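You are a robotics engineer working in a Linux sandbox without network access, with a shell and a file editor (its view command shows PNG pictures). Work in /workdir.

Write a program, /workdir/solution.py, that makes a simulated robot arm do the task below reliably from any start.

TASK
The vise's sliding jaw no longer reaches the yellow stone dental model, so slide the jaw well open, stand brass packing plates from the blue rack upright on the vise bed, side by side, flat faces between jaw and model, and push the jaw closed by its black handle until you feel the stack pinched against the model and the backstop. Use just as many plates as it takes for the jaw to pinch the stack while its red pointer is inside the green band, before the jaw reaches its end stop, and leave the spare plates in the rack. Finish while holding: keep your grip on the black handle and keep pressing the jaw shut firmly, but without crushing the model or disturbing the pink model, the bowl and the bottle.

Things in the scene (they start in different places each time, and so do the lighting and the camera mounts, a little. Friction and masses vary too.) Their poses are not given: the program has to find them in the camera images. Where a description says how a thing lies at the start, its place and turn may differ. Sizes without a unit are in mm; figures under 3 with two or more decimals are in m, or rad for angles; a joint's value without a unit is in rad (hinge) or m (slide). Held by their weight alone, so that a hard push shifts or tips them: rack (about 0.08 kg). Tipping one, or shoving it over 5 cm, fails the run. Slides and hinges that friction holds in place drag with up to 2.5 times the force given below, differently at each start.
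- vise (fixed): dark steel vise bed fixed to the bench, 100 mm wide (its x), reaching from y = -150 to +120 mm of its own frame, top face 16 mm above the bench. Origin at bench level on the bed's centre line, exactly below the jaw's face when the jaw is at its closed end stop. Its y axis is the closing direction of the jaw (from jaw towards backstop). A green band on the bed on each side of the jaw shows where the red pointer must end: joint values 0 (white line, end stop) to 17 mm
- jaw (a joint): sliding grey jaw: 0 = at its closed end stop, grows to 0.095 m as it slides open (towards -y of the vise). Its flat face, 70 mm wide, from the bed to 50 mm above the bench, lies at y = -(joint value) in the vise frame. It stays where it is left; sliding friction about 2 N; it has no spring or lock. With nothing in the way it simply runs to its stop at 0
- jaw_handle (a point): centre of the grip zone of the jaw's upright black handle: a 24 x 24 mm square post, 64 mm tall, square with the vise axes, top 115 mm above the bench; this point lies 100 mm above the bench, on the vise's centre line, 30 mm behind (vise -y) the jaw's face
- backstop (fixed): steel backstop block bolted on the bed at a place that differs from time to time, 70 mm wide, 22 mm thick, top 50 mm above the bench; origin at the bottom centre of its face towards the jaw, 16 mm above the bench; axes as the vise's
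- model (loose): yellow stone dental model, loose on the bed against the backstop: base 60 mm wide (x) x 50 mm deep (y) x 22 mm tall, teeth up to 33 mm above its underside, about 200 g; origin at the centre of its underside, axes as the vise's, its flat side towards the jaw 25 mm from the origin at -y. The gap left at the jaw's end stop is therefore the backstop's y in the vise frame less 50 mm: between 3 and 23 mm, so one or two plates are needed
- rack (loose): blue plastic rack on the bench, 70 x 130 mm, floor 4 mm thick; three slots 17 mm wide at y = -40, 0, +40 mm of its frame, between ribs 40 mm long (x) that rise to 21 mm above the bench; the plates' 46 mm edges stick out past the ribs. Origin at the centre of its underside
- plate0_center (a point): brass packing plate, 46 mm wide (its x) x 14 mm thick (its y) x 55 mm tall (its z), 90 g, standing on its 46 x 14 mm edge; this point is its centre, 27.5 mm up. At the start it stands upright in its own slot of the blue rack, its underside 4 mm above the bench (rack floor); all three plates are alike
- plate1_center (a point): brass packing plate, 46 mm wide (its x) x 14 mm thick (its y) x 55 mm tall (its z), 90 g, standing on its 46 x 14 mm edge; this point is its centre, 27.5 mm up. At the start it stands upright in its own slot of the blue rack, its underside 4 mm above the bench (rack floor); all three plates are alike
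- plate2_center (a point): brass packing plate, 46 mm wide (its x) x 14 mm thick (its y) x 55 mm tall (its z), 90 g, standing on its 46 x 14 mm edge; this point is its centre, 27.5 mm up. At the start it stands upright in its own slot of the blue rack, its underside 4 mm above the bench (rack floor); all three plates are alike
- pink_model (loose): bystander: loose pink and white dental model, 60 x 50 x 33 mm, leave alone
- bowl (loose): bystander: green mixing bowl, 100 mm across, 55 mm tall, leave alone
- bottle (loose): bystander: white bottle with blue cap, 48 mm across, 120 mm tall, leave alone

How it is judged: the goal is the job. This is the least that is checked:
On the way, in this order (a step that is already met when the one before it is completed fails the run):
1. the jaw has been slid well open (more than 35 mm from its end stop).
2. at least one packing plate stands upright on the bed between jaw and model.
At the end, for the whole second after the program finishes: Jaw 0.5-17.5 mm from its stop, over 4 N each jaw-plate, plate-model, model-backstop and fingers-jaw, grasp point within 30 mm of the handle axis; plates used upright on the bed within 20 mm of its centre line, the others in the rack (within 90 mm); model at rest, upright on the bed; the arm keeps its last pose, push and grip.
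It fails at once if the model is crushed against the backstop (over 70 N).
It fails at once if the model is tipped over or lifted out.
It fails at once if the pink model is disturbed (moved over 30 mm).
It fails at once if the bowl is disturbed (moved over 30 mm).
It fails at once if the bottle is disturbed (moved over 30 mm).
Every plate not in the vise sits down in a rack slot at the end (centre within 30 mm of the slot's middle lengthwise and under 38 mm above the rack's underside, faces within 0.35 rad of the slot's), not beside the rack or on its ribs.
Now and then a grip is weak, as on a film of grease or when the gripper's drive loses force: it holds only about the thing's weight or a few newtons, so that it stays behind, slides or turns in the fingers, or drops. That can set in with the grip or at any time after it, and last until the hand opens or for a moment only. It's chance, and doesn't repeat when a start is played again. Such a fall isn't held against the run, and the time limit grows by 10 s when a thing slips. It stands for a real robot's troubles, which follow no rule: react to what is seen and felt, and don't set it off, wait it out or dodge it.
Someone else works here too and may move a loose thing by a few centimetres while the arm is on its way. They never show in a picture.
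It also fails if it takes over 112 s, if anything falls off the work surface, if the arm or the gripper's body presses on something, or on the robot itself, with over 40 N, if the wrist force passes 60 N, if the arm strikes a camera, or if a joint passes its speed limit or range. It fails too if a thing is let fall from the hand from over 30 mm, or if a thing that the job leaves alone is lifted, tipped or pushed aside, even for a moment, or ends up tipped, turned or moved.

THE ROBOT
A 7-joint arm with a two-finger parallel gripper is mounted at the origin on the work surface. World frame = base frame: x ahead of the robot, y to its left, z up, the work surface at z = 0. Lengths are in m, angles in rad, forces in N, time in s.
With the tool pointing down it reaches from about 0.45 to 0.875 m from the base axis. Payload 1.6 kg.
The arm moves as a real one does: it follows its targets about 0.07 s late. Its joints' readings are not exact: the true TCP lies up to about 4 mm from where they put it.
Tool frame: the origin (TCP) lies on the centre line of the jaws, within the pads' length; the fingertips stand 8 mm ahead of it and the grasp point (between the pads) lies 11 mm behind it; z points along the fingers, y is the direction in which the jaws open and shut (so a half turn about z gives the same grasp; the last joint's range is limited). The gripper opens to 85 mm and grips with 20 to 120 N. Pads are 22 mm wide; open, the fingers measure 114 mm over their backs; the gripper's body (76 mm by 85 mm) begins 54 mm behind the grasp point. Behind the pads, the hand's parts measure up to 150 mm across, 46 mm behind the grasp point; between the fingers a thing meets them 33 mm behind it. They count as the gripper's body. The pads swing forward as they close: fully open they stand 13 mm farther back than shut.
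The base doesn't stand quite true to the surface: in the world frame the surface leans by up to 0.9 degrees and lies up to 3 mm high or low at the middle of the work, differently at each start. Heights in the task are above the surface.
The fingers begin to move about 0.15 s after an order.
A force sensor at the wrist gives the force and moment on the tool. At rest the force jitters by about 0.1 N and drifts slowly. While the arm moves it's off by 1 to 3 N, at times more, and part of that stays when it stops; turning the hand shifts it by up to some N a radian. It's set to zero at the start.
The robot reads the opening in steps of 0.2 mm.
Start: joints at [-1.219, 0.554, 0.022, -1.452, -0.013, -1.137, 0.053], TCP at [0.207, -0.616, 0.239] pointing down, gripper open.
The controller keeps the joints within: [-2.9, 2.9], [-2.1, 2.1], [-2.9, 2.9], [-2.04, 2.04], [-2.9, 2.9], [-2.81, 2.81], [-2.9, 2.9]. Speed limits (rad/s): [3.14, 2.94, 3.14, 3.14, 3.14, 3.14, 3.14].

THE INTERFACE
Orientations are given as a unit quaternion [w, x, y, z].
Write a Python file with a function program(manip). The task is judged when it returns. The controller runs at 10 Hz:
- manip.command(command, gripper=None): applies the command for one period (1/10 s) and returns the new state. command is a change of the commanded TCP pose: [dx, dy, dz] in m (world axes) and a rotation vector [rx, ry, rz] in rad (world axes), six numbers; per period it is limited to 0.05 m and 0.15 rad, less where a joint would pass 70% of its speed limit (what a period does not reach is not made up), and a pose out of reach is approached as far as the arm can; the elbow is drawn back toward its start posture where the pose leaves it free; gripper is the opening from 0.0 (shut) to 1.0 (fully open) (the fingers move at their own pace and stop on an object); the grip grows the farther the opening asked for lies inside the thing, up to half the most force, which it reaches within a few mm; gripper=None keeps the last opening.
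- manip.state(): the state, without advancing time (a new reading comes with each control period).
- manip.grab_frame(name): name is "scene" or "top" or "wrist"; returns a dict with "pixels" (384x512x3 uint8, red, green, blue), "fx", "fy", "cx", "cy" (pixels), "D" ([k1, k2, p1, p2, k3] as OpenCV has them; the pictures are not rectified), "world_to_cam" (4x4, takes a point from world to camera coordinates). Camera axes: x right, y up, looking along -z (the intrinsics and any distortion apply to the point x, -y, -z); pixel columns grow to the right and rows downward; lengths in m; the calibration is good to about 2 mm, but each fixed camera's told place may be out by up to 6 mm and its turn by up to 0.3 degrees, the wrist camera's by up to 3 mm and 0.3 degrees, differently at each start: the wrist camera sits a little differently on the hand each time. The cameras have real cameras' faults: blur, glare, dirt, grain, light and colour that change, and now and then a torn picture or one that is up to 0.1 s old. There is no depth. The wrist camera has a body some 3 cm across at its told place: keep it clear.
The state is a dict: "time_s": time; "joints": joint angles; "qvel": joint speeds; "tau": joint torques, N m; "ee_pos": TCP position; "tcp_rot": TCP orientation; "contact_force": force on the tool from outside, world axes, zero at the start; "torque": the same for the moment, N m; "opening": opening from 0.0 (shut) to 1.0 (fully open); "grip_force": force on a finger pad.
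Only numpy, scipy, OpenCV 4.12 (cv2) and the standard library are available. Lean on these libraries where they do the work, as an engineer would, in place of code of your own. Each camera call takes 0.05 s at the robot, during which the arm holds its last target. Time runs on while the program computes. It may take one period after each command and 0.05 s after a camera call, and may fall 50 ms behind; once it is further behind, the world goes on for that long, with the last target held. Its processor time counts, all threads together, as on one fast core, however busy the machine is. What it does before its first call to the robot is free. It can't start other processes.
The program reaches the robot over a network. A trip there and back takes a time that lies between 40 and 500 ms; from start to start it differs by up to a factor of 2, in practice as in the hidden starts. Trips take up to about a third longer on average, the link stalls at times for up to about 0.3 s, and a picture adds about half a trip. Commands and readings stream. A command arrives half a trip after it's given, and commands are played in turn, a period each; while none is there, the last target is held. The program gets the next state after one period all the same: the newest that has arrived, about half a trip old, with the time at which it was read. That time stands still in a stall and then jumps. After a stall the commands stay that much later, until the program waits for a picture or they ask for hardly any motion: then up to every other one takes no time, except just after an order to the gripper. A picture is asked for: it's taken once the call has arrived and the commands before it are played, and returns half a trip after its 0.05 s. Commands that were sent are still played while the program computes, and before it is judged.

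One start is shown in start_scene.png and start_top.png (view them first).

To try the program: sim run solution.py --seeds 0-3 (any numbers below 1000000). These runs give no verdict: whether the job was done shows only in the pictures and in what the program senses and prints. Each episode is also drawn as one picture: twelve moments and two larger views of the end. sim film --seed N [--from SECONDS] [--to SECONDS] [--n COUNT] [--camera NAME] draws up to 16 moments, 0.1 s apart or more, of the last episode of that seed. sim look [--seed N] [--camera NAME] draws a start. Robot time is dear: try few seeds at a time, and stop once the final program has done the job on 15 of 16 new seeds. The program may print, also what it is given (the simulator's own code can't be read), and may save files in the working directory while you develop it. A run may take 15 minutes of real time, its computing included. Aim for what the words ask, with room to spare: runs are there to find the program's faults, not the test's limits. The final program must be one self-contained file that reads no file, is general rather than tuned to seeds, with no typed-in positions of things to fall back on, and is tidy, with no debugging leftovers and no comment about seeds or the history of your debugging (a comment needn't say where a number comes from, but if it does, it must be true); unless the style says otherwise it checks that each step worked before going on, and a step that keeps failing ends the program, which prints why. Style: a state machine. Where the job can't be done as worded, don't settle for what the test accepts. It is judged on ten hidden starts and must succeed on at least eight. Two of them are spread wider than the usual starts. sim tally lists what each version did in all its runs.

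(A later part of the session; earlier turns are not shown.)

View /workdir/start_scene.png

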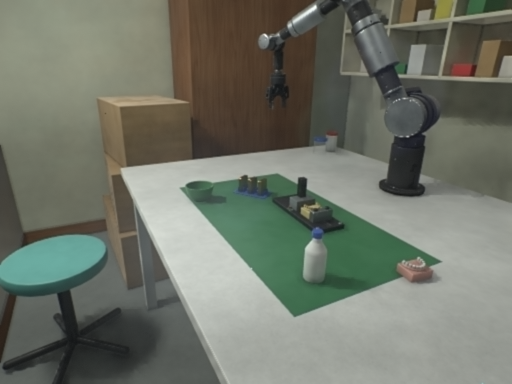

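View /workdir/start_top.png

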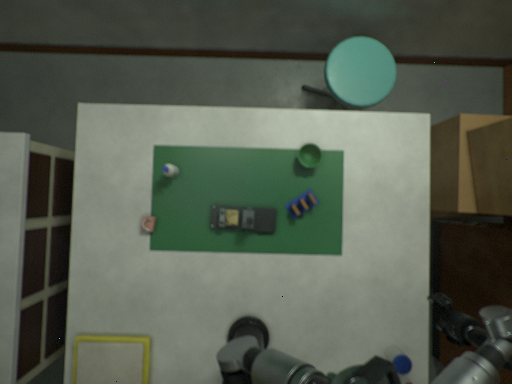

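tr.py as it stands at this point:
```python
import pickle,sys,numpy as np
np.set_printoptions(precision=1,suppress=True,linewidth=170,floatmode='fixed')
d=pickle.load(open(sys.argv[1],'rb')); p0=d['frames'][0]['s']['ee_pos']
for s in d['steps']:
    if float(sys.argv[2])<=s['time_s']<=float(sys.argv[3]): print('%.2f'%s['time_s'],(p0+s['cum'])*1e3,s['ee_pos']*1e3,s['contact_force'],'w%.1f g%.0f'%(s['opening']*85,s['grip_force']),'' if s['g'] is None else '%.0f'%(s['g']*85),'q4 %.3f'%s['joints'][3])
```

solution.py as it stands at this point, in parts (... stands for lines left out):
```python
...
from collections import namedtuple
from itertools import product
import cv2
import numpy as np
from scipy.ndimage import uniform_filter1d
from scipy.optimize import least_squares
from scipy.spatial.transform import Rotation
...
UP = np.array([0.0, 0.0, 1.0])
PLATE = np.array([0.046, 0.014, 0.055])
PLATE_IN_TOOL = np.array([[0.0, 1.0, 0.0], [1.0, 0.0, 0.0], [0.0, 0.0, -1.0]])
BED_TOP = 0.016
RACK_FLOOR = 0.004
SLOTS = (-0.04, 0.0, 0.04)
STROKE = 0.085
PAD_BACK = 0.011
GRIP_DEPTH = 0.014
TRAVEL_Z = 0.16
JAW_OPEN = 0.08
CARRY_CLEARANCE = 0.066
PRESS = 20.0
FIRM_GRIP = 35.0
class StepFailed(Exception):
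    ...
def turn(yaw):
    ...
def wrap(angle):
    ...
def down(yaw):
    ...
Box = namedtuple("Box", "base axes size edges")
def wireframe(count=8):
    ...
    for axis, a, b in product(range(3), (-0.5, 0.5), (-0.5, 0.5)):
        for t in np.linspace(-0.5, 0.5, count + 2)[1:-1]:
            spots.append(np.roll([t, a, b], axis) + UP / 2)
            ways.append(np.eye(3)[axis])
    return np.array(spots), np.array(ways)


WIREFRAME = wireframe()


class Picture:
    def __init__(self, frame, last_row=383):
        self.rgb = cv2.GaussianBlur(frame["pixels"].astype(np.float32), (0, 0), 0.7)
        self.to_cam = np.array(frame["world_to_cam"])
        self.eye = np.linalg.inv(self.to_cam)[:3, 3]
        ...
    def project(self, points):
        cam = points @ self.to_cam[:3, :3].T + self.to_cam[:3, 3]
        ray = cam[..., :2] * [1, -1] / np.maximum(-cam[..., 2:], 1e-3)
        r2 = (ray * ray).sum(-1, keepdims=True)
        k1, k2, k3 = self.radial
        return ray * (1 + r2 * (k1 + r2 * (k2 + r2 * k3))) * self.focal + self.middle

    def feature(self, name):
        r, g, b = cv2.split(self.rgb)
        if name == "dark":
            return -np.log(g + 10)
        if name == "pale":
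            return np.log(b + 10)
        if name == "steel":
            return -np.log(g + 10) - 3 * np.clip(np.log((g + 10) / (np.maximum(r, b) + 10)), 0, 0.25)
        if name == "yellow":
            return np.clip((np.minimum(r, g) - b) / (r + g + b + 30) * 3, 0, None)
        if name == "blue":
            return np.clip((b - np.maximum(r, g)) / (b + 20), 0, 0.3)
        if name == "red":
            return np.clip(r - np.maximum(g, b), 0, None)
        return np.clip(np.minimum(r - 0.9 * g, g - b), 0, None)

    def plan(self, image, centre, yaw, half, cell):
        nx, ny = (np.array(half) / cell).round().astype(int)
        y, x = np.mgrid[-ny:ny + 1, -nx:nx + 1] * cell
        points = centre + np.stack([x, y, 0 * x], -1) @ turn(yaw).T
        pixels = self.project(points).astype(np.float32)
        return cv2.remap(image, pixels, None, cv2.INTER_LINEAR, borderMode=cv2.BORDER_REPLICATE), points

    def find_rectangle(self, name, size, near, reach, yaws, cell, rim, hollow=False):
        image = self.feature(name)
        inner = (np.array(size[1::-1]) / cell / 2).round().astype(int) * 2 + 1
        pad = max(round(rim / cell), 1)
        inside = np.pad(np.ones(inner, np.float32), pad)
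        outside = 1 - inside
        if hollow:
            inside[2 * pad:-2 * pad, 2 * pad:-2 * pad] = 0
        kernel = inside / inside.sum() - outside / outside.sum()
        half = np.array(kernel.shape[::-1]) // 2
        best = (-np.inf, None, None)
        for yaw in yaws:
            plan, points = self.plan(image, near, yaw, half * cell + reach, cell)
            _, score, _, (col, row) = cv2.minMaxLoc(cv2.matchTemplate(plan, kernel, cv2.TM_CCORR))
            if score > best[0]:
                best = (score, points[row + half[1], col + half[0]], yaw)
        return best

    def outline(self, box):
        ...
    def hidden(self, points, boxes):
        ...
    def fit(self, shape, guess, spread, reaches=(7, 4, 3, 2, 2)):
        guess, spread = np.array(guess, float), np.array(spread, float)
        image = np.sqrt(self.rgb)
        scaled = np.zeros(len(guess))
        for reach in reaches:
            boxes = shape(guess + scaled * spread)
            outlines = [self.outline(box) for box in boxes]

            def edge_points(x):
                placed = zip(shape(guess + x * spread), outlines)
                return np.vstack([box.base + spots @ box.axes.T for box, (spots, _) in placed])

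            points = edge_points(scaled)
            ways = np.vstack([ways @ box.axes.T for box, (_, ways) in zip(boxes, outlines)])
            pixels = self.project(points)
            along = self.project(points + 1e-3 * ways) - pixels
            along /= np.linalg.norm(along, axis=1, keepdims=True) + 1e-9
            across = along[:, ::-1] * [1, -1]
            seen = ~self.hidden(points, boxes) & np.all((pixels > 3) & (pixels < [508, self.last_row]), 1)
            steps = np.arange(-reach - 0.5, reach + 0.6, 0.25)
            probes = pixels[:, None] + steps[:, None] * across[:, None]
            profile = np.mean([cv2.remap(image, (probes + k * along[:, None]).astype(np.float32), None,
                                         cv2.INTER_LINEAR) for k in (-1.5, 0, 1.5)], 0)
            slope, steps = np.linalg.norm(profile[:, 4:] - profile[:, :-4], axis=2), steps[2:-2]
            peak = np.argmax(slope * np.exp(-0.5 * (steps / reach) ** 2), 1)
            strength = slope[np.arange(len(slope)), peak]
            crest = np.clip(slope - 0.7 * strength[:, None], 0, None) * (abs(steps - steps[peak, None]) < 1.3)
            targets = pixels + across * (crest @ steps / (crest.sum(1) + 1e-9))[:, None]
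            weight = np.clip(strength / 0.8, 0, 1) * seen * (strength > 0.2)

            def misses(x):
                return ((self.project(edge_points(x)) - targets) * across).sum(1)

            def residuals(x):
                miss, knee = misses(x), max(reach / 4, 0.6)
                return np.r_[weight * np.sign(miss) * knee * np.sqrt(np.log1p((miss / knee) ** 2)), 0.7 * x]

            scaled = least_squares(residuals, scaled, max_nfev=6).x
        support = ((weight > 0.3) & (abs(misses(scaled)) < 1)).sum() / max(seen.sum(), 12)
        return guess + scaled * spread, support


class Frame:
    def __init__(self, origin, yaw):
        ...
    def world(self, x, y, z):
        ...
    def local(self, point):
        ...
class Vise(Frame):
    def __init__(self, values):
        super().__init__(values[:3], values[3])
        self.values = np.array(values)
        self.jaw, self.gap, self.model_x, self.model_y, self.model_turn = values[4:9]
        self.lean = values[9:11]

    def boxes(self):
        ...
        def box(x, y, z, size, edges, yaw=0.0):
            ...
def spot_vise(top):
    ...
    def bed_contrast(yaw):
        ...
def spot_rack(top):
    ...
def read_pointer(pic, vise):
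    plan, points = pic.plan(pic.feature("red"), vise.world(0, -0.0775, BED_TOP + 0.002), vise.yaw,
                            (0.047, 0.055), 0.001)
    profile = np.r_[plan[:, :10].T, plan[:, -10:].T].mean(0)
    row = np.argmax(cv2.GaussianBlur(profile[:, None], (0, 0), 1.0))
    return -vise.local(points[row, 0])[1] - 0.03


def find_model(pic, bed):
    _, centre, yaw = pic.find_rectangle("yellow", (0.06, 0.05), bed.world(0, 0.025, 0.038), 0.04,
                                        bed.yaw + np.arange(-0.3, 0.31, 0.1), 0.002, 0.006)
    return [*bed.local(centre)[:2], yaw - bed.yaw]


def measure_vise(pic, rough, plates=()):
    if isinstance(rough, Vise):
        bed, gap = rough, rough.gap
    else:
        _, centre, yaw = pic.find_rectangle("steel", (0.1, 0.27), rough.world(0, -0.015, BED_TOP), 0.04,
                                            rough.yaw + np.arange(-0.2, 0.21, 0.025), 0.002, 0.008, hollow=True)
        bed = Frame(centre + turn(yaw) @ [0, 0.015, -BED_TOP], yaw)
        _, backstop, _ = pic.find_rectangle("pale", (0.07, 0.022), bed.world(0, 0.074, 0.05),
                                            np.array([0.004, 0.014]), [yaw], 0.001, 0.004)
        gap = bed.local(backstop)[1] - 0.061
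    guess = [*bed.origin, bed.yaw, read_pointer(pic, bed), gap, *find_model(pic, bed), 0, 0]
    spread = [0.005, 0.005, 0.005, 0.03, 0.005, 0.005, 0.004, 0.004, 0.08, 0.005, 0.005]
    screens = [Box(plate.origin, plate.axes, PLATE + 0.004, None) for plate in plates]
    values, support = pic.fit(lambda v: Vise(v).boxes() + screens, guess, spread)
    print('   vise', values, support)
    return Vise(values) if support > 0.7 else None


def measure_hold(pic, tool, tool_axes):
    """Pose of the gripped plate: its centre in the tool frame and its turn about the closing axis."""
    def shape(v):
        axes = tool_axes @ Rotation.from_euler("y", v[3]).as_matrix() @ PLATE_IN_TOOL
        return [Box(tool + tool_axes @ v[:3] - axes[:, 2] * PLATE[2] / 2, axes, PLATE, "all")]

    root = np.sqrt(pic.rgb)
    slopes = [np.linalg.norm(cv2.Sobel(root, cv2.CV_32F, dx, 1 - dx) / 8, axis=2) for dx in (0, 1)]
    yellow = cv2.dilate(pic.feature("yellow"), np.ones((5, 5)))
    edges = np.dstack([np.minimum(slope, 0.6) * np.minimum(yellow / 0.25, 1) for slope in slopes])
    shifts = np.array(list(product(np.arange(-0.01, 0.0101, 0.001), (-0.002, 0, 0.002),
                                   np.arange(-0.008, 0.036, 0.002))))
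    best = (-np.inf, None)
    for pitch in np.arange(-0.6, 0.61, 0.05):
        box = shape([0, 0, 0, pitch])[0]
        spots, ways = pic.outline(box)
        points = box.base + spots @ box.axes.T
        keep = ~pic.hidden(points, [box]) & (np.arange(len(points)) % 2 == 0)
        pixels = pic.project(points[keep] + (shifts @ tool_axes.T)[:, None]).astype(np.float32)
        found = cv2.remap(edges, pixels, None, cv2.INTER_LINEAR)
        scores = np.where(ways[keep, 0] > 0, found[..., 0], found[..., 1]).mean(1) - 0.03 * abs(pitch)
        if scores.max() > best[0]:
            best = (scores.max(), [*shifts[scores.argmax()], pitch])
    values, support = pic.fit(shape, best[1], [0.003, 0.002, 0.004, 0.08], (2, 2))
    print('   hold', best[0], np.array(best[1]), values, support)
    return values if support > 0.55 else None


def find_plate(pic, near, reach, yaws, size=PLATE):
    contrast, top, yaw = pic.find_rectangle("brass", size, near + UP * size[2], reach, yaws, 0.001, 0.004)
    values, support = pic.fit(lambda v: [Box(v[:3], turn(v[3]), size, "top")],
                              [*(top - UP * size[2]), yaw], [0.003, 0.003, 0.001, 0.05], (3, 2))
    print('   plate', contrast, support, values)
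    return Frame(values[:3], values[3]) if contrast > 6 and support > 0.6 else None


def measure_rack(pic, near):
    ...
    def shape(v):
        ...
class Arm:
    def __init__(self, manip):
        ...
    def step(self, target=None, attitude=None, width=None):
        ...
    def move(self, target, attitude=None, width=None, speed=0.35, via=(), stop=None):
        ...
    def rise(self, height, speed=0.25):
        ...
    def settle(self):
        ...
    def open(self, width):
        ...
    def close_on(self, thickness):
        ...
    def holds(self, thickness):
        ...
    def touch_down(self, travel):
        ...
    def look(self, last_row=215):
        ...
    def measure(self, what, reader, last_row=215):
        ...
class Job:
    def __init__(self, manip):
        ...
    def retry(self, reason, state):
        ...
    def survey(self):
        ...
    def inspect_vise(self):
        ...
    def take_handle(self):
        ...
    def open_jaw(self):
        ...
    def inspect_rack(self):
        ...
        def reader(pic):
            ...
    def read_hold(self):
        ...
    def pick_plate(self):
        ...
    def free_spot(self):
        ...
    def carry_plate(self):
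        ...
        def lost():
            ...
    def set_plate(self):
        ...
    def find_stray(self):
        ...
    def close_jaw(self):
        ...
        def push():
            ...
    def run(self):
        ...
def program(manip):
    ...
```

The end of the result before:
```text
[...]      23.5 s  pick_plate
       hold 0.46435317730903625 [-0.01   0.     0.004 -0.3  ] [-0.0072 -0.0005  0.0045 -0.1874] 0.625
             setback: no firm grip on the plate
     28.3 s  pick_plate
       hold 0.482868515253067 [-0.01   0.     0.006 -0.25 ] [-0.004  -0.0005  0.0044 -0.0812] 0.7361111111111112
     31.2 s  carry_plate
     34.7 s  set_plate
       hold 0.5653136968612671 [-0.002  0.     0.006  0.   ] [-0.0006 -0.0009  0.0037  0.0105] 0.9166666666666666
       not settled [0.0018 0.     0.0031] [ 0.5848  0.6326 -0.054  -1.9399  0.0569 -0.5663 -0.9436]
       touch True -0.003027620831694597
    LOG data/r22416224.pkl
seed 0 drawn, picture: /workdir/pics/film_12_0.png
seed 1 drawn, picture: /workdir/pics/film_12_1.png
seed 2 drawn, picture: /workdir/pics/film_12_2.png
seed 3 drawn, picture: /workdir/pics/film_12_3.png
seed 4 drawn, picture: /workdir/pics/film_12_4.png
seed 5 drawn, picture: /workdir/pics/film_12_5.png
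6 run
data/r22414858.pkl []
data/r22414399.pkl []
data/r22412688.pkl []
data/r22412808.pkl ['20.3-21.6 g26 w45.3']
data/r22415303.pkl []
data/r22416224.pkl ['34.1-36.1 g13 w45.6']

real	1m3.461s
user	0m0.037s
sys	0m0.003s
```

```bash
cd /workdir; python3 - <<'E'
import pickle,cv2,numpy as np
np.set_printoptions(precision=3,suppress=True,linewidth=170)
L=['22414858','22414399','22412688','22412808','22415303','22416224']
D=[pickle.load(open(f'data/r{l}.pkl','rb')) for l in L]
ims=[];h=[]
for d in D:
    F=d['frames']; ims+= [cv2.resize(F[i]['pixels'][70:250,130:430,::-1],None,fx=2,fy=2,interpolation=cv2.INTER_CUBIC) for i in (1,2)]
    i=[k for k,f in enumerate(F) if f['s']['grip_force']>5][0]
    ims.append(cv2.resize(F[i]['pixels'][160:280,220:380,::-1],None,fx=3,fy=3,interpolation=cv2.INTER_CUBIC))
cv2.imwrite('m.png',np.vstack([np.hstack(ims[i:i+3]) for i in range(0,18,3)]))
for s in D[4]['steps'][-40::2]: print('%.1f'%s['time_s'],s['ee_pos'],s['joints'])
E
python3 tr.py data/r22414858.pkl 22 26; echo;python3 tr.py data/r22412688.pkl 28.3 32 
```

View /workdir/m.png

```text
25.9 [ 0.449 -0.099  0.05 ] [ 0.078  0.625 -0.315 -2.026  0.359 -0.543 -2.856]
26.0 [ 0.449 -0.099  0.05 ] [ 0.078  0.625 -0.315 -2.026  0.359 -0.543 -2.856]
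26.3 [ 0.449 -0.099  0.049] [ 0.078  0.626 -0.315 -2.026  0.359 -0.543 -2.856]
26.5 [ 0.449 -0.098  0.049] [ 0.078  0.626 -0.314 -2.026  0.359 -0.542 -2.856]
26.7 [ 0.449 -0.099  0.049] [ 0.077  0.626 -0.314 -2.026  0.359 -0.542 -2.857]
26.9 [ 0.449 -0.099  0.049] [ 0.077  0.626 -0.314 -2.026  0.359 -0.542 -2.857]
27.1 [ 0.448 -0.098  0.054] [ 0.081  0.617 -0.32  -2.024  0.354 -0.558 -2.85 ]
27.3 [ 0.449 -0.099  0.079] [ 0.103  0.576 -0.347 -2.011  0.333 -0.606 -2.831]
27.5 [ 0.45  -0.099  0.087] [ 0.11   0.562 -0.354 -2.007  0.323 -0.623 -2.826]
27.6 [ 0.449 -0.098  0.085] [ 0.098  0.56  -0.336 -2.011  0.305 -0.62  -2.844]
27.9 [ 0.449 -0.098  0.085] [ 0.051  0.539 -0.272 -2.027  0.243 -0.608 -2.876]
28.1 [ 0.453 -0.099  0.087] [-0.02   0.514 -0.173 -2.039  0.146 -0.604 -2.898]
28.3 [ 0.467 -0.097  0.091] [-0.133  0.491 -0.012 -2.039 -0.005 -0.625 -2.898]
28.5 [ 0.485 -0.096  0.094] [-0.282  0.479  0.199 -2.039 -0.179 -0.665 -2.898]
28.7 [ 0.508 -0.094  0.098] [-0.473  0.49   0.474 -2.039 -0.379 -0.734 -2.898]
28.9 [ 0.529 -0.093  0.099] [-0.666  0.539  0.766 -2.039 -0.568 -0.834 -2.898]
29.1 [ 0.553 -0.093  0.102] [-0.903  0.689  1.172 -2.039 -0.815 -1.051 -2.898]
29.3 [ 0.567 -0.092  0.104] [-1.055  1.008  1.584 -2.039 -1.057 -1.435 -2.898]
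29.5 [ 0.571 -0.069  0.104] [-1.022  1.361  1.891 -2.039 -1.222 -1.856 -2.898]
29.7 [ 0.542 -0.069  0.089] [-0.94   1.717  2.172 -2.039 -1.288 -2.314 -2.898]
22.12 [459.9 175.1  90.1] [459.8 174.8  92.4] [-1.3 -2.4 -0.8] w44.9 g61  q4 -1.958
22.15 [460.0 175.4  84.2] [459.8 174.8  92.4] [-1.4 -2.3 -1.0] w44.9 g61  q4 -1.958
22.15 [460.1 175.8  76.1] [459.8 174.8  92.4] [-1.4 -2.3 -1.0] w44.9 g61  q4 -1.958
22.42 [460.3 176.3  67.3] [460.0 174.9  90.9] [-1.4 -2.4 -0.9] w44.9 g61  q4 -1.959
22.52 [460.4 176.7  59.1] [460.3 175.0  90.0] [-1.3 -2.2  0.1] w44.9 g61  q4 -1.960
22.62 [460.5 177.0  53.2] [460.5 176.0  83.6] [-1.9 -2.8 -0.4] w44.9 g61  q4 -1.963
22.71 [460.5 177.1  50.9] [460.1 176.4  75.8] [-1.1 -2.3 -0.5] w44.9 g61  q4 -1.966
22.81 [460.5 177.1  50.9] [459.8 176.5  66.2] [-1.6 -2.4 -1.1] w44.9 g61  q4 -1.969
22.92 [460.5 177.1  50.9] [459.9 176.6  57.4] [-1.5 -2.3 -0.5] w44.9 g61  q4 -1.972
23.02 [460.5 177.1  50.9] [460.0 176.8  52.0] [-10.4  -2.7  42.2] w44.9 g66  q4 -1.974
23.12 [460.5 177.1  50.2] [460.1 176.8  52.1] [-8.7 -3.4 36.0] w44.9 g66  q4 -1.973
23.23 [460.5 177.1  49.5] [460.5 176.9  52.1] [-7.5 -3.3 30.3] w44.9 g65  q4 -1.973
23.32 [460.5 177.1  49.1] [460.5 176.9  52.1] [-8.0 -3.5 31.0] w44.9 g65  q4 -1.973
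23.43 [460.5 177.1  49.1] [460.9 177.0  52.1] [-7.6 -3.2 31.6] w44.9 g65  q4 -1.973
23.51 [460.5 177.1  49.1] [461.1 177.0  52.0] [-9.1 -2.7 39.1] w44.9 g66  q4 -1.973
23.59 [460.5 177.1  49.1] [461.1 177.0  52.0] [-9.2 -2.8 39.7] w44.9 g66  q4 -1.973
23.72 [460.5 177.1  49.1] [461.1 177.0  52.0] [-9.5 -2.8 39.9] w44.9 g66  q4 -1.973
23.81 [460.5 177.1  49.1] [461.1 177.0  52.0] [-9.6 -2.9 39.9] w44.9 g66  q4 -1.973
23.89 [460.5 177.1  49.1] [461.1 177.0  52.0] [-9.4 -2.9 39.8] w44.9 g66  q4 -1.973
24.02 [460.5 177.1  49.1] [461.1 177.0  52.0] [-9.6 -2.8 39.8] w44.9 g66  q4 -1.973
24.06 [460.5 177.1  49.1] [461.1 177.0  52.0] [-9.5 -3.0 39.9] w44.9 g66  q4 -1.973
24.06 [460.5 177.1  49.1] [461.1 177.0  52.0] [-9.5 -3.0 39.9] w44.9 g66  q4 -1.973
24.32 [460.5 177.1  49.1] [461.1 177.0  52.0] [-9.4 -2.9 40.0] w44.9 g66  q4 -1.973
24.42 [460.5 177.1  49.1] [461.1 177.0  52.0] [-9.5 -2.9 39.9] w44.9 g66  q4 -1.973
24.52 [460.5 177.1  49.1] [461.1 177.0  52.0] [-9.5 -2.9 39.9] w44.9 g66  q4 -1.973
24.60 [460.5 177.1  49.1] [461.1 177.0  52.0] [-9.4 -2.9 39.9] w44.9 g66  q4 -1.973
24.72 [460.5 177.1  49.1] [461.1 177.0  52.0] [-9.5 -3.0 39.8] w44.9 g66  q4 -1.973
24.80 [460.5 177.1  49.1] [461.1 177.0  52.0] [-9.4 -2.7 39.9] w44.9 g66  q4 -1.973
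24.93 [460.5 177.1  49.1] [461.1 177.0  52.0] [-9.5 -2.9 39.9] w44.9 g66  q4 -1.973
25.02 [460.5 177.1  49.1] [461.1 177.0  52.0] [-9.4 -2.9 39.8] w44.9 g66  q4 -1.973
25.12 [460.5 177.1  49.1] [461.1 177.0  52.0] [-9.6 -3.1 40.0] w44.9 g66  q4 -1.973
25.23 [460.5 177.1  49.1] [461.1 177.0  52.0] [-9.5 -2.9 39.9] w44.9 g66  q4 -1.973
25.32 [460.5 177.1  49.1] [461.1 177.0  52.0] [-9.4 -2.9 39.9] w44.9 g66  q4 -1.973
25.43 [460.5 177.1  49.1] [461.1 177.0  52.0] [-9.6 -2.9 39.7] w44.9 g66  q4 -1.973
25.49 [460.5 177.1  49.1] [461.1 177.0  52.0] [-9.4 -2.8 39.8] w44.9 g66  q4 -1.973
25.62 [460.5 177.1  49.1] [461.1 177.0  52.0] [-9.4 -3.0 39.8] w44.9 g66  q4 -1.973
25.72 [460.5 177.1  49.1] [461.1 177.0  52.0] [-9.6 -2.8 39.8] w44.9 g66  q4 -1.973
25.82 [460.5 177.1  49.1] [461.1 177.0  52.0] [-9.6 -2.9 39.9] w44.9 g66  q4 -1.973
25.93 [460.5 177.1  49.1] [461.1 177.0  52.0] [-9.5 -3.0 40.0] w44.9 g66  q4 -1.973

28.91 [504.6 190.4  84.2] [504.5 190.2  86.9] [-0.5  0.5 -0.6] w44.9 g61  q4 -1.859
28.99 [504.7 190.6  78.1] [504.6 190.1  86.9] [-0.4  0.4 -0.6] w44.9 g61  q4 -1.859
29.12 [504.7 190.8  69.9] [504.9 190.0  86.8] [-0.4  0.3 -0.8] w44.9 g61  q4 -1.859
29.18 [504.8 191.1  60.8] [505.2 190.1  86.1] [-0.7  0.3 -0.3] w44.9 g61  q4 -1.860
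29.32 [504.9 191.4  52.6] [505.5 190.2  79.7] [-0.4  0.3 -0.8] w44.9 g61  q4 -1.863
29.41 [504.9 191.6  46.5] [505.3 190.2  71.8] [-0.6  0.3 -0.6] w44.9 g61  q4 -1.866
29.51 [505.0 191.7  44.2] [504.9 190.4  62.0] [-0.2  0.7 -0.6] w44.9 g61  q4 -1.870
29.61 [505.0 191.7  44.2] [504.7 190.6  53.1] [-0.5  0.3 -1.0] w44.9 g61  q4 -1.873
29.70 [505.0 191.7  44.2] [504.8 190.7  47.7] [-12.2   0.4  59.0] w44.9 g68  q4 -1.874
29.82 [505.0 191.7  44.2] [505.5 190.9  47.7] [-12.0  -1.0  51.5] w44.9 g67  q4 -1.872
29.92 [505.0 191.7  44.2] [505.7 190.9  47.7] [-12.1  -1.1  51.7] w44.9 g67  q4 -1.872
30.02 [505.0 191.7  44.2] [505.7 190.9  47.8] [-12.5  -1.0  49.7] w44.9 g67  q4 -1.872
30.12 [505.0 191.7  44.2] [505.7 190.9  47.7] [-12.5  -0.7  49.7] w44.9 g67  q4 -1.872
30.22 [505.0 191.7  44.2] [505.7 190.9  47.7] [-12.7  -0.3  49.9] w44.9 g67  q4 -1.872
30.32 [505.0 191.7  44.2] [505.7 190.9  47.7] [-12.7  -0.8  50.5] w44.9 g67  q4 -1.872
30.42 [505.0 191.7  44.2] [505.7 190.9  47.7] [-12.2  -0.8  49.7] w44.9 g67  q4 -1.873
30.52 [505.0 191.7  44.2] [505.7 190.9  47.7] [-12.2  -1.0  49.8] w44.9 g67  q4 -1.873
30.62 [505.0 191.7  44.2] [505.7 190.9  47.7] [-12.2  -1.1  49.7] w44.9 g67  q4 -1.873
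30.63 [505.0 191.7  44.2] [505.7 190.9  47.7] [-12.4  -1.1  49.7] w44.9 g67  q4 -1.873
30.63 [505.0 191.7  44.2] [505.7 190.9  47.7] [-12.4  -1.1  49.7] w44.9 g67  q4 -1.873
30.92 [505.0 191.7  44.2] [505.7 190.9  47.7] [-12.1  -1.4  49.6] w44.9 g67  q4 -1.873
31.02 [505.0 191.7  44.2] [505.7 190.9  47.7] [-12.1  -1.4  49.8] w44.9 g67  q4 -1.873
31.12 [505.0 191.7  43.5] [505.7 190.9  47.7] [-12.0  -1.6  50.8] w44.9 g67  q4 -1.873
31.19 [505.0 191.7  42.8] [505.8 190.9  47.7] [-11.9  -1.6  49.7] w44.9 g67  q4 -1.873
31.32 [505.0 191.7  42.4] [505.7 190.9  47.7] [-11.6  -1.7  49.6] w44.9 g67  q4 -1.873
31.41 [505.0 191.7  42.4] [505.8 190.9  47.7] [-12.7  -1.7  53.3] w44.9 g67  q4 -1.873
```

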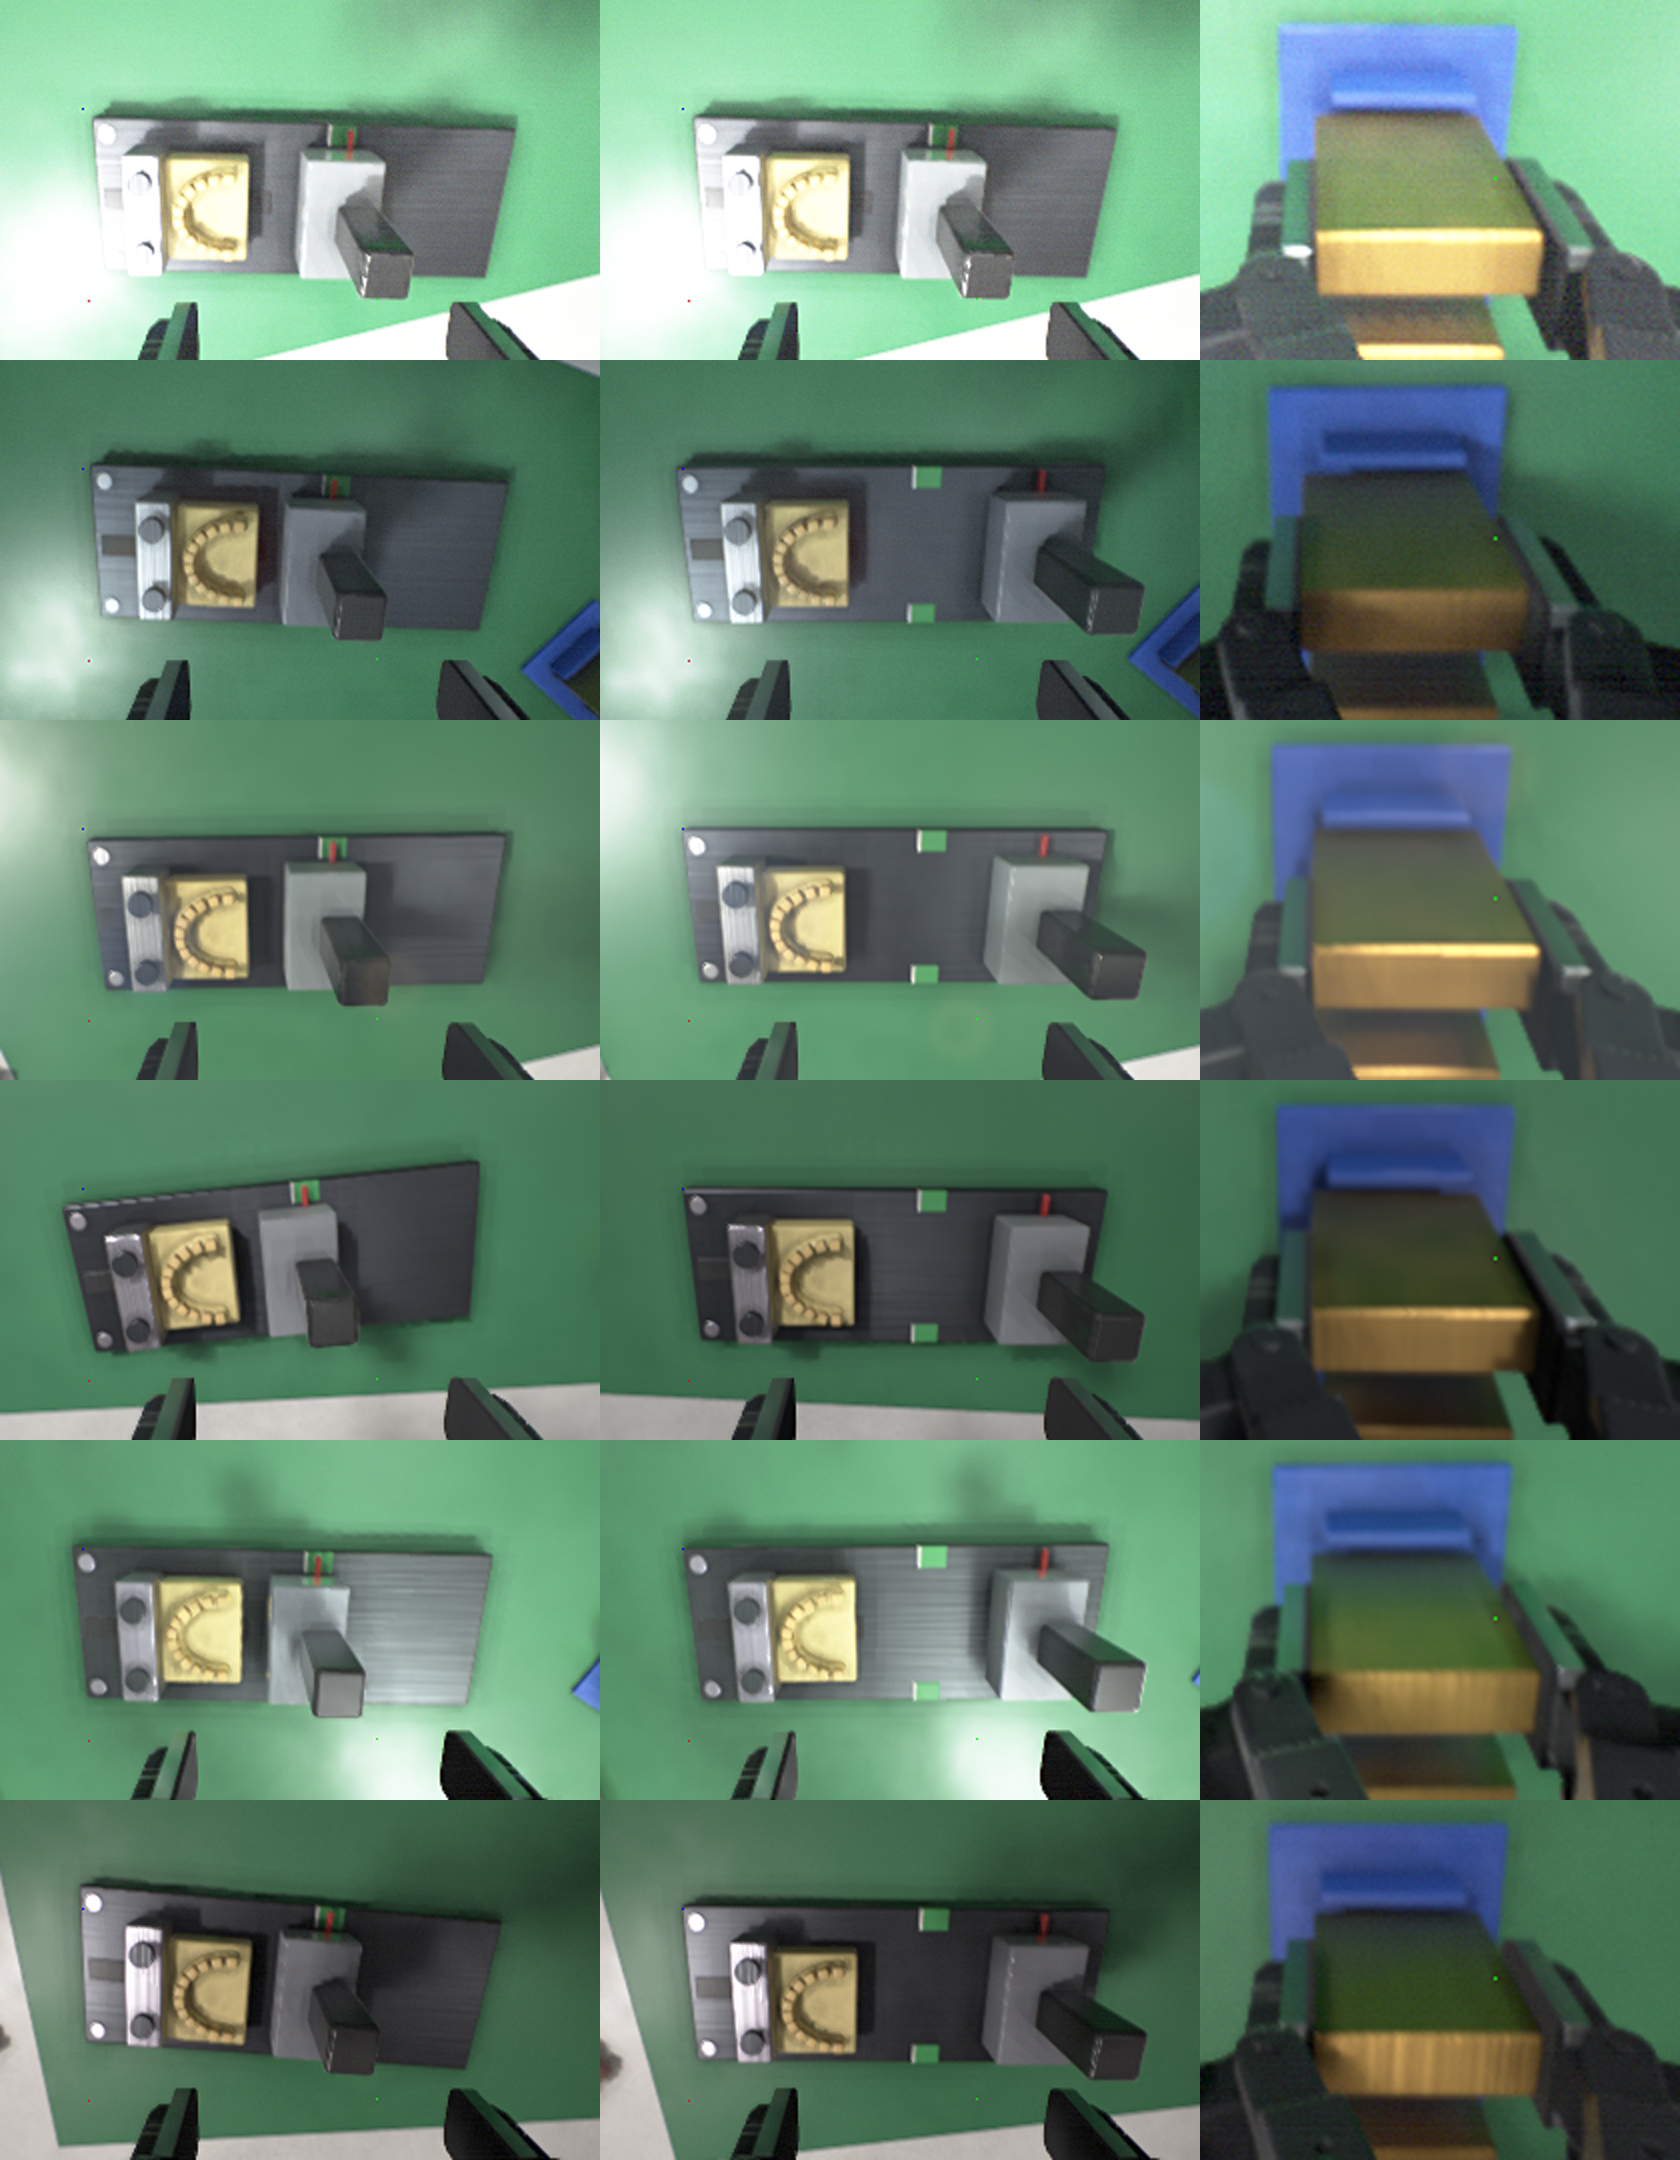

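```bash
cd /workdir; python3 - <<'E'
s=open('solution.py').read()
s=s.replace("""        image = np.sqrt(self.rgb)
        scaled""","""        image = self.feature("material")
        scaled""")
s=s.replace("""        if name == "pale":
            return np.log(b + 10)
""","""        if name == "material":
            logs = np.log(self.rgb + 25)
            return 4 * (logs + 2.5 * (logs - logs.mean(2, keepdims=True)))
        if name == "warm":
            return np.sqrt(np.clip(r - b, 0, None))
""")
a=s.index("def find_model"); b=s.index("def find_plate")
s=s[:a]+'''def measure_vise(pic, rough, plates=()):
    screens = [Box(plate.origin, plate.axes, PLATE + 0.004, None) for plate in plates]
    bed = rough
    if not isinstance(rough, Vise):
        _, centre, yaw = pic.find_rectangle(pic.feature("steel"), (0.1, 0.27), rough.world(0, -0.015, BED_TOP), 0.04,
                                            rough.yaw + np.arange(-0.2, 0.21, 0.025), 0.002, 0.008, hollow=True)
        bed = Frame(centre + turn(yaw) @ [0, 0.015, -BED_TOP], yaw)
    _, centre, yaw = pic.find_rectangle(pic.feature("pale yellow", screens), (0.06, 0.05), bed.world(0, 0.025, 0.038),
                                        0.04, bed.yaw + np.arange(-0.3, 0.31, 0.1), 0.002, 0.006)
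    x, y, _ = bed.local(centre)
    gap = rough.gap if isinstance(rough, Vise) else y - 0.025
    slack = gap + 0.025 - y
    seated = slack < 0.005
    guess = [*bed.origin[:2], 0.0, bed.yaw, read_pointer(pic, bed), gap, x, 0 if seated else slack, yaw - bed.yaw, 0, 0]
    spread = [0.005, 0.005, 0.003, 0.03, 0.004, 0.004, 0.004, 0.0003 if seated else 0.004, 0.08, 0.002, 0.002]
    values, support = pic.fit(lambda v: Vise(v).boxes() + screens, guess, spread)
    print('   vise', values, support)
    return Vise(values) if support > 0.65 else None


def measure_hold(pic, tool, tool_axes):
    """Pose of the gripped plate: its centre in the tool frame and its turn about the closing axis."""
    def shape(v):
        axes = tool_axes @ Rotation.from_euler("y", v[3]).as_matrix() @ PLATE_IN_TOOL
        return [Box(tool + tool_axes @ v[:3] - axes[:, 2] * PLATE[2] / 2, axes, PLATE, "all")]

    spots, outward = [], []
    for t in np.linspace(-0.35, 0.35, 5):
        spots += [(t, 0.5, 1), (t, -0.5, 1), (t, 0.5, 0), (0.5, t, 1), (-0.5, t, 1), (0.5, 0.5, 0.5 + t), (-0.5, 0.5, 0.5 + t)]
        outward += [(0, 1, 0), (0, -1, 0), (0, 0, -2), (1, 0, 0), (-1, 0, 0), (1, 0, 0), (-1, 0, 0)]
    spots, outward = np.array(spots) * PLATE, np.array(outward) * 0.0012
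    warm = pic.feature("warm")
    shifts = np.array(list(product(np.arange(-0.01, 0.0101, 0.001), np.arange(-0.004, 0.003, 0.0015),
                                   np.arange(-0.006, 0.036, 0.003))))
    best = (-np.inf, None)
    for pitch in np.arange(-0.6, 0.61, 0.06):
        box = shape([0, 0, 0, pitch])[0]
        bases = (box.base + shifts @ tool_axes.T)[:, None]
        inner, outer = (cv2.remap(warm, pic.project(bases + (spots + side * outward) @ box.axes.T).astype(np.float32),
                                  None, cv2.INTER_LINEAR) for side in (-1, 1))
        scores = np.minimum(inner - outer, 4).mean(1) - 0.3 * abs(pitch)
        if scores.max() > best[0]:
            best = (scores.max(), [*shifts[scores.argmax()], pitch])
    values, support = pic.fit(shape, best[1], [0.002, 0.002, 0.003, 0.06], (2, 2))
    print('   hold', best[0], np.array(best[1]), values, support)
    return values if support > 0.55 and best[0] > 1 else None


'''+s[b:]
s=s.replace("""    def find_rectangle(self, name, size""","""    def find_rectangle(self, image, size""").replace("""        image = self.feature(name)
        inner""","        inner")
import re
s=re.sub(r'(top|pic)\.find_rectangle\("(\w+)"',r'\1.find_rectangle(\1.feature("\2")',s)
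s=s.replace("""    def feature(self, name):
        r, g, b = cv2.split(self.rgb)
""","""    def feature(self, name, without=()):
        rgb = self.rgb.copy()
        for box in without:
            corners = self.project(box.base + (CORNERS * box.size) @ box.axes.T)
            cv2.fillConvexPoly(rgb, cv2.convexHull(corners.round().astype(np.int32)), (0, 0, 0))
        r, g, b = cv2.split(rgb)
""").replace("WIREFRAME = wireframe()","WIREFRAME = wireframe()\nCORNERS = np.array(list(product((-0.5, 0.5), (-0.5, 0.5), (0, 1))))")
s=s.replace('''        if name == "blue":''','''        if name == "pale yellow":
            return np.sqrt(np.clip(np.minimum(r, g) - b, 0, None))
        if name == "blue":''')
s=s.replace("self.jaw, self.gap, self.model_x, self.model_y, self.model_turn = values[4:9]","self.jaw, self.gap, self.model_x, slack, self.model_turn = values[4:9]\n        self.model_y = self.gap + 0.025 - slack")
open('solution.py','w').write(s)
E
cat > t6.py <<'E'
from solution import *
import pickle,time,glob,sys
np.set_printoptions(precision=4,suppress=True,linewidth=170)
for fn in sys.argv[2:]:
    F=pickle.load(open(fn,'rb'))['frames']; v=spot_vise(Picture(F[0])); print(fn)
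    for i,f in enumerate(F[1:],1):
        s=f['s']; R=Rotation.from_quat(s['tcp_rot'],scalar_first=True).as_matrix(); yaw=np.arctan2(R[1,0],R[0,0]); t=time.time()
        if 'h' in sys.argv[1] and abs(s['opening']*85-45)<2 and s['grip_force']>3: measure_hold(Picture(f,275),s['ee_pos'],R)
        elif 'v' in sys.argv[1] and abs(yaw-v.yaw)<.15 and s['opening']>.95 and i<4: v=measure_vise(Picture(f,215),v) or v
E
L=$(grep -o 'data/r.*pkl' out.txt); python3 t6.py vh $L
```

```text
data/r22414858.pkl
   vise [ 0.4602  0.1719  0.002  -0.2877  0.0138  0.0212  0.0018  0.0003  0.0233  0.0003  0.    ] 0.6824324324324325
   vise [ 0.46    0.1719  0.002  -0.2873  0.0138  0.0212  0.002   0.0002 -0.0082  0.0002 -0.0001] 0.67003367003367
   vise [ 0.4608  0.1724 -0.0006 -0.2908  0.0854  0.0201  0.0014  0.0007  0.0013  0.0005 -0.0004] 0.7448979591836735
   hold 3.57285213470459 [-0.002 -0.001  0.003 -0.   ] [-0.0019 -0.0002  0.0037  0.0275] 0.8333333333333334
   hold 3.327718860626221 [-0.002 -0.001  0.006  0.06 ] [-0.002  -0.0005  0.0052 -0.0014] 0.9861111111111112
   hold 3.2505669593811035 [-0.002   0.0005  0.003  -0.    ] [-0.0017 -0.0004  0.0035  0.0307] 0.7777777777777778
   hold 2.7205084629058836 [-0.001 -0.001  0.003 -0.06 ] [-0.0035 -0.0003  0.0051 -0.0604] 0.9444444444444444
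data/r22414399.pkl
   vise [ 0.6181  0.0892 -0.0051  0.269   0.0039  0.0151  0.0009  0.0001  0.0073 -0.0002 -0.0001] 0.802013422818792
   vise [ 0.6181  0.0891 -0.0049  0.2703  0.0782  0.015   0.0008  0.0004 -0.0259 -0.0002 -0.0013] 0.8711864406779661
   hold 2.4277337856292722 [-0.004  -0.0025  0.006  -0.06  ] [-0.0009 -0.0032  0.0037 -0.0224] 1.0
   hold 2.3969025745391845 [-0.003 -0.004  0.003 -0.12 ] [-0.0011 -0.0036  0.0043 -0.0339] 0.9354838709677419
   hold 2.6134002208709717 [-0.    -0.004  0.003 -0.   ] [-0.0004 -0.0038  0.0033 -0.0168] 1.0
   hold 2.6766607761383057 [-0.    -0.004  0.003 -0.   ] [-0.0006 -0.0036  0.0034 -0.0187] 1.0
   hold 3.428144693374634 [-0.    -0.004  0.003 -0.   ] [-0.0004 -0.0037  0.0039 -0.0136] 1.0
   hold 2.296322822570801 [-0.    -0.004  0.003 -0.   ] [-0.001  -0.0039  0.0036 -0.0302] 0.9180327868852459
data/r22412688.pkl
   vise [ 0.5089  0.1898 -0.001  -0.2492  0.0078  0.0176 -0.0017  0.0004 -0.0021  0.0007 -0.0002] 0.822742474916388
   vise [ 0.5091  0.1897 -0.0018 -0.2499  0.0798  0.0176 -0.0021  0.0005 -0.0015  0.0014 -0.0001] 0.9251700680272109
   hold 3.2496460742950437 [-0.002 -0.001  0.006 -0.06 ] [-0.0003 -0.0012  0.0049 -0.0201] 1.0
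   hold 3.210486061096191 [-0.001 -0.001  0.003 -0.06 ] [-0.0004 -0.0009  0.0042 -0.0156] 0.9861111111111112
   hold 3.579490900039673 [ 0.001 -0.001  0.003 -0.   ] [-0.0004 -0.001   0.0044 -0.0062] 1.0
data/r22412808.pkl
   vise [ 0.4517  0.1767 -0.0051  0.0473  0.0076  0.0121  0.0024  0.0002 -0.0117  0.0014  0.0003] 0.85
   vise [ 0.4514  0.1762 -0.0053  0.0479  0.0801  0.012   0.0023  0.0002 -0.0027  0.0011 -0.0008] 0.8711864406779661
   hold 3.1296839714050293 [-0.002 -0.001  0.006 -0.   ] [-0.0004 -0.0012  0.0041 -0.0165] 0.9444444444444444
   hold 3.1466180152893064 [-0.001 -0.001  0.003 -0.06 ] [ 0.0001 -0.0013  0.0031 -0.0173] 0.9444444444444444
   hold 3.1877816982269285 [-0.    -0.001  0.003 -0.06 ] [-0.0001 -0.0012  0.0038 -0.0204] 0.9722222222222222
   hold 3.180374271392822 [-0.    -0.001  0.003 -0.06 ] [-0.0001 -0.0012  0.0038 -0.0208] 0.9722222222222222
data/r22415303.pkl
   vise [ 0.5681  0.1748 -0.0008 -0.2571  0.0072  0.011   0.0038  0.0004  0.0083 -0.0006 -0.0008] 0.8066666666666666
   vise [ 0.568   0.176  -0.0041 -0.2545  0.081   0.0105  0.0034  0.0004 -0.0367  0.0003  0.0003] 0.8247422680412371
   hold 2.723406679153442 [-0.002 -0.001  0.003 -0.06 ] [-0.0009 -0.0015  0.0035 -0.0174] 0.9444444444444444
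   hold 2.726756698608398 [-0.002 -0.001  0.003 -0.06 ] [-0.0007 -0.0014  0.0031 -0.0202] 0.9166666666666666
   hold 3.0179776020050046 [-0.002 -0.001  0.003 -0.06 ] [-0.0004 -0.0014  0.0026 -0.0205] 0.9305555555555556
data/r22416224.pkl
   vise [ 0.466   0.2541 -0.0021 -0.1342  0.008   0.0108 -0.0036 -0.     -0.0074  0.0001 -0.0012] 0.7731629392971247
   vise [ 0.465   0.2566 -0.0082 -0.1306  0.0826  0.0097 -0.0057  0.0001 -0.021   0.0001 -0.0002] 0.8361774744027304
   hold 2.5002185173034666 [-0.004   0.0005  0.006  -0.06  ] [-0.0015 -0.0005  0.0044 -0.0122] 0.9444444444444444
   hold 2.5545610256195066 [-0.004   0.0005  0.006  -0.06  ] [-0.0014 -0.0005  0.0042 -0.013 ] 0.9166666666666666
   hold 2.5674990615844724 [-0.008   0.0005  0.006  -0.18  ] [-0.0056 -0.0003  0.0041 -0.1591] 0.8194444444444444
   hold 2.510239740371704 [-0.008   0.0005  0.006  -0.18  ] [-0.0061 -0.0002  0.0041 -0.1626] 0.8194444444444444
   hold 3.431025505065918 [-0.    -0.001  0.003 -0.   ] [-0.0003 -0.0009  0.003   0.0036] 0.9305555555555556
```

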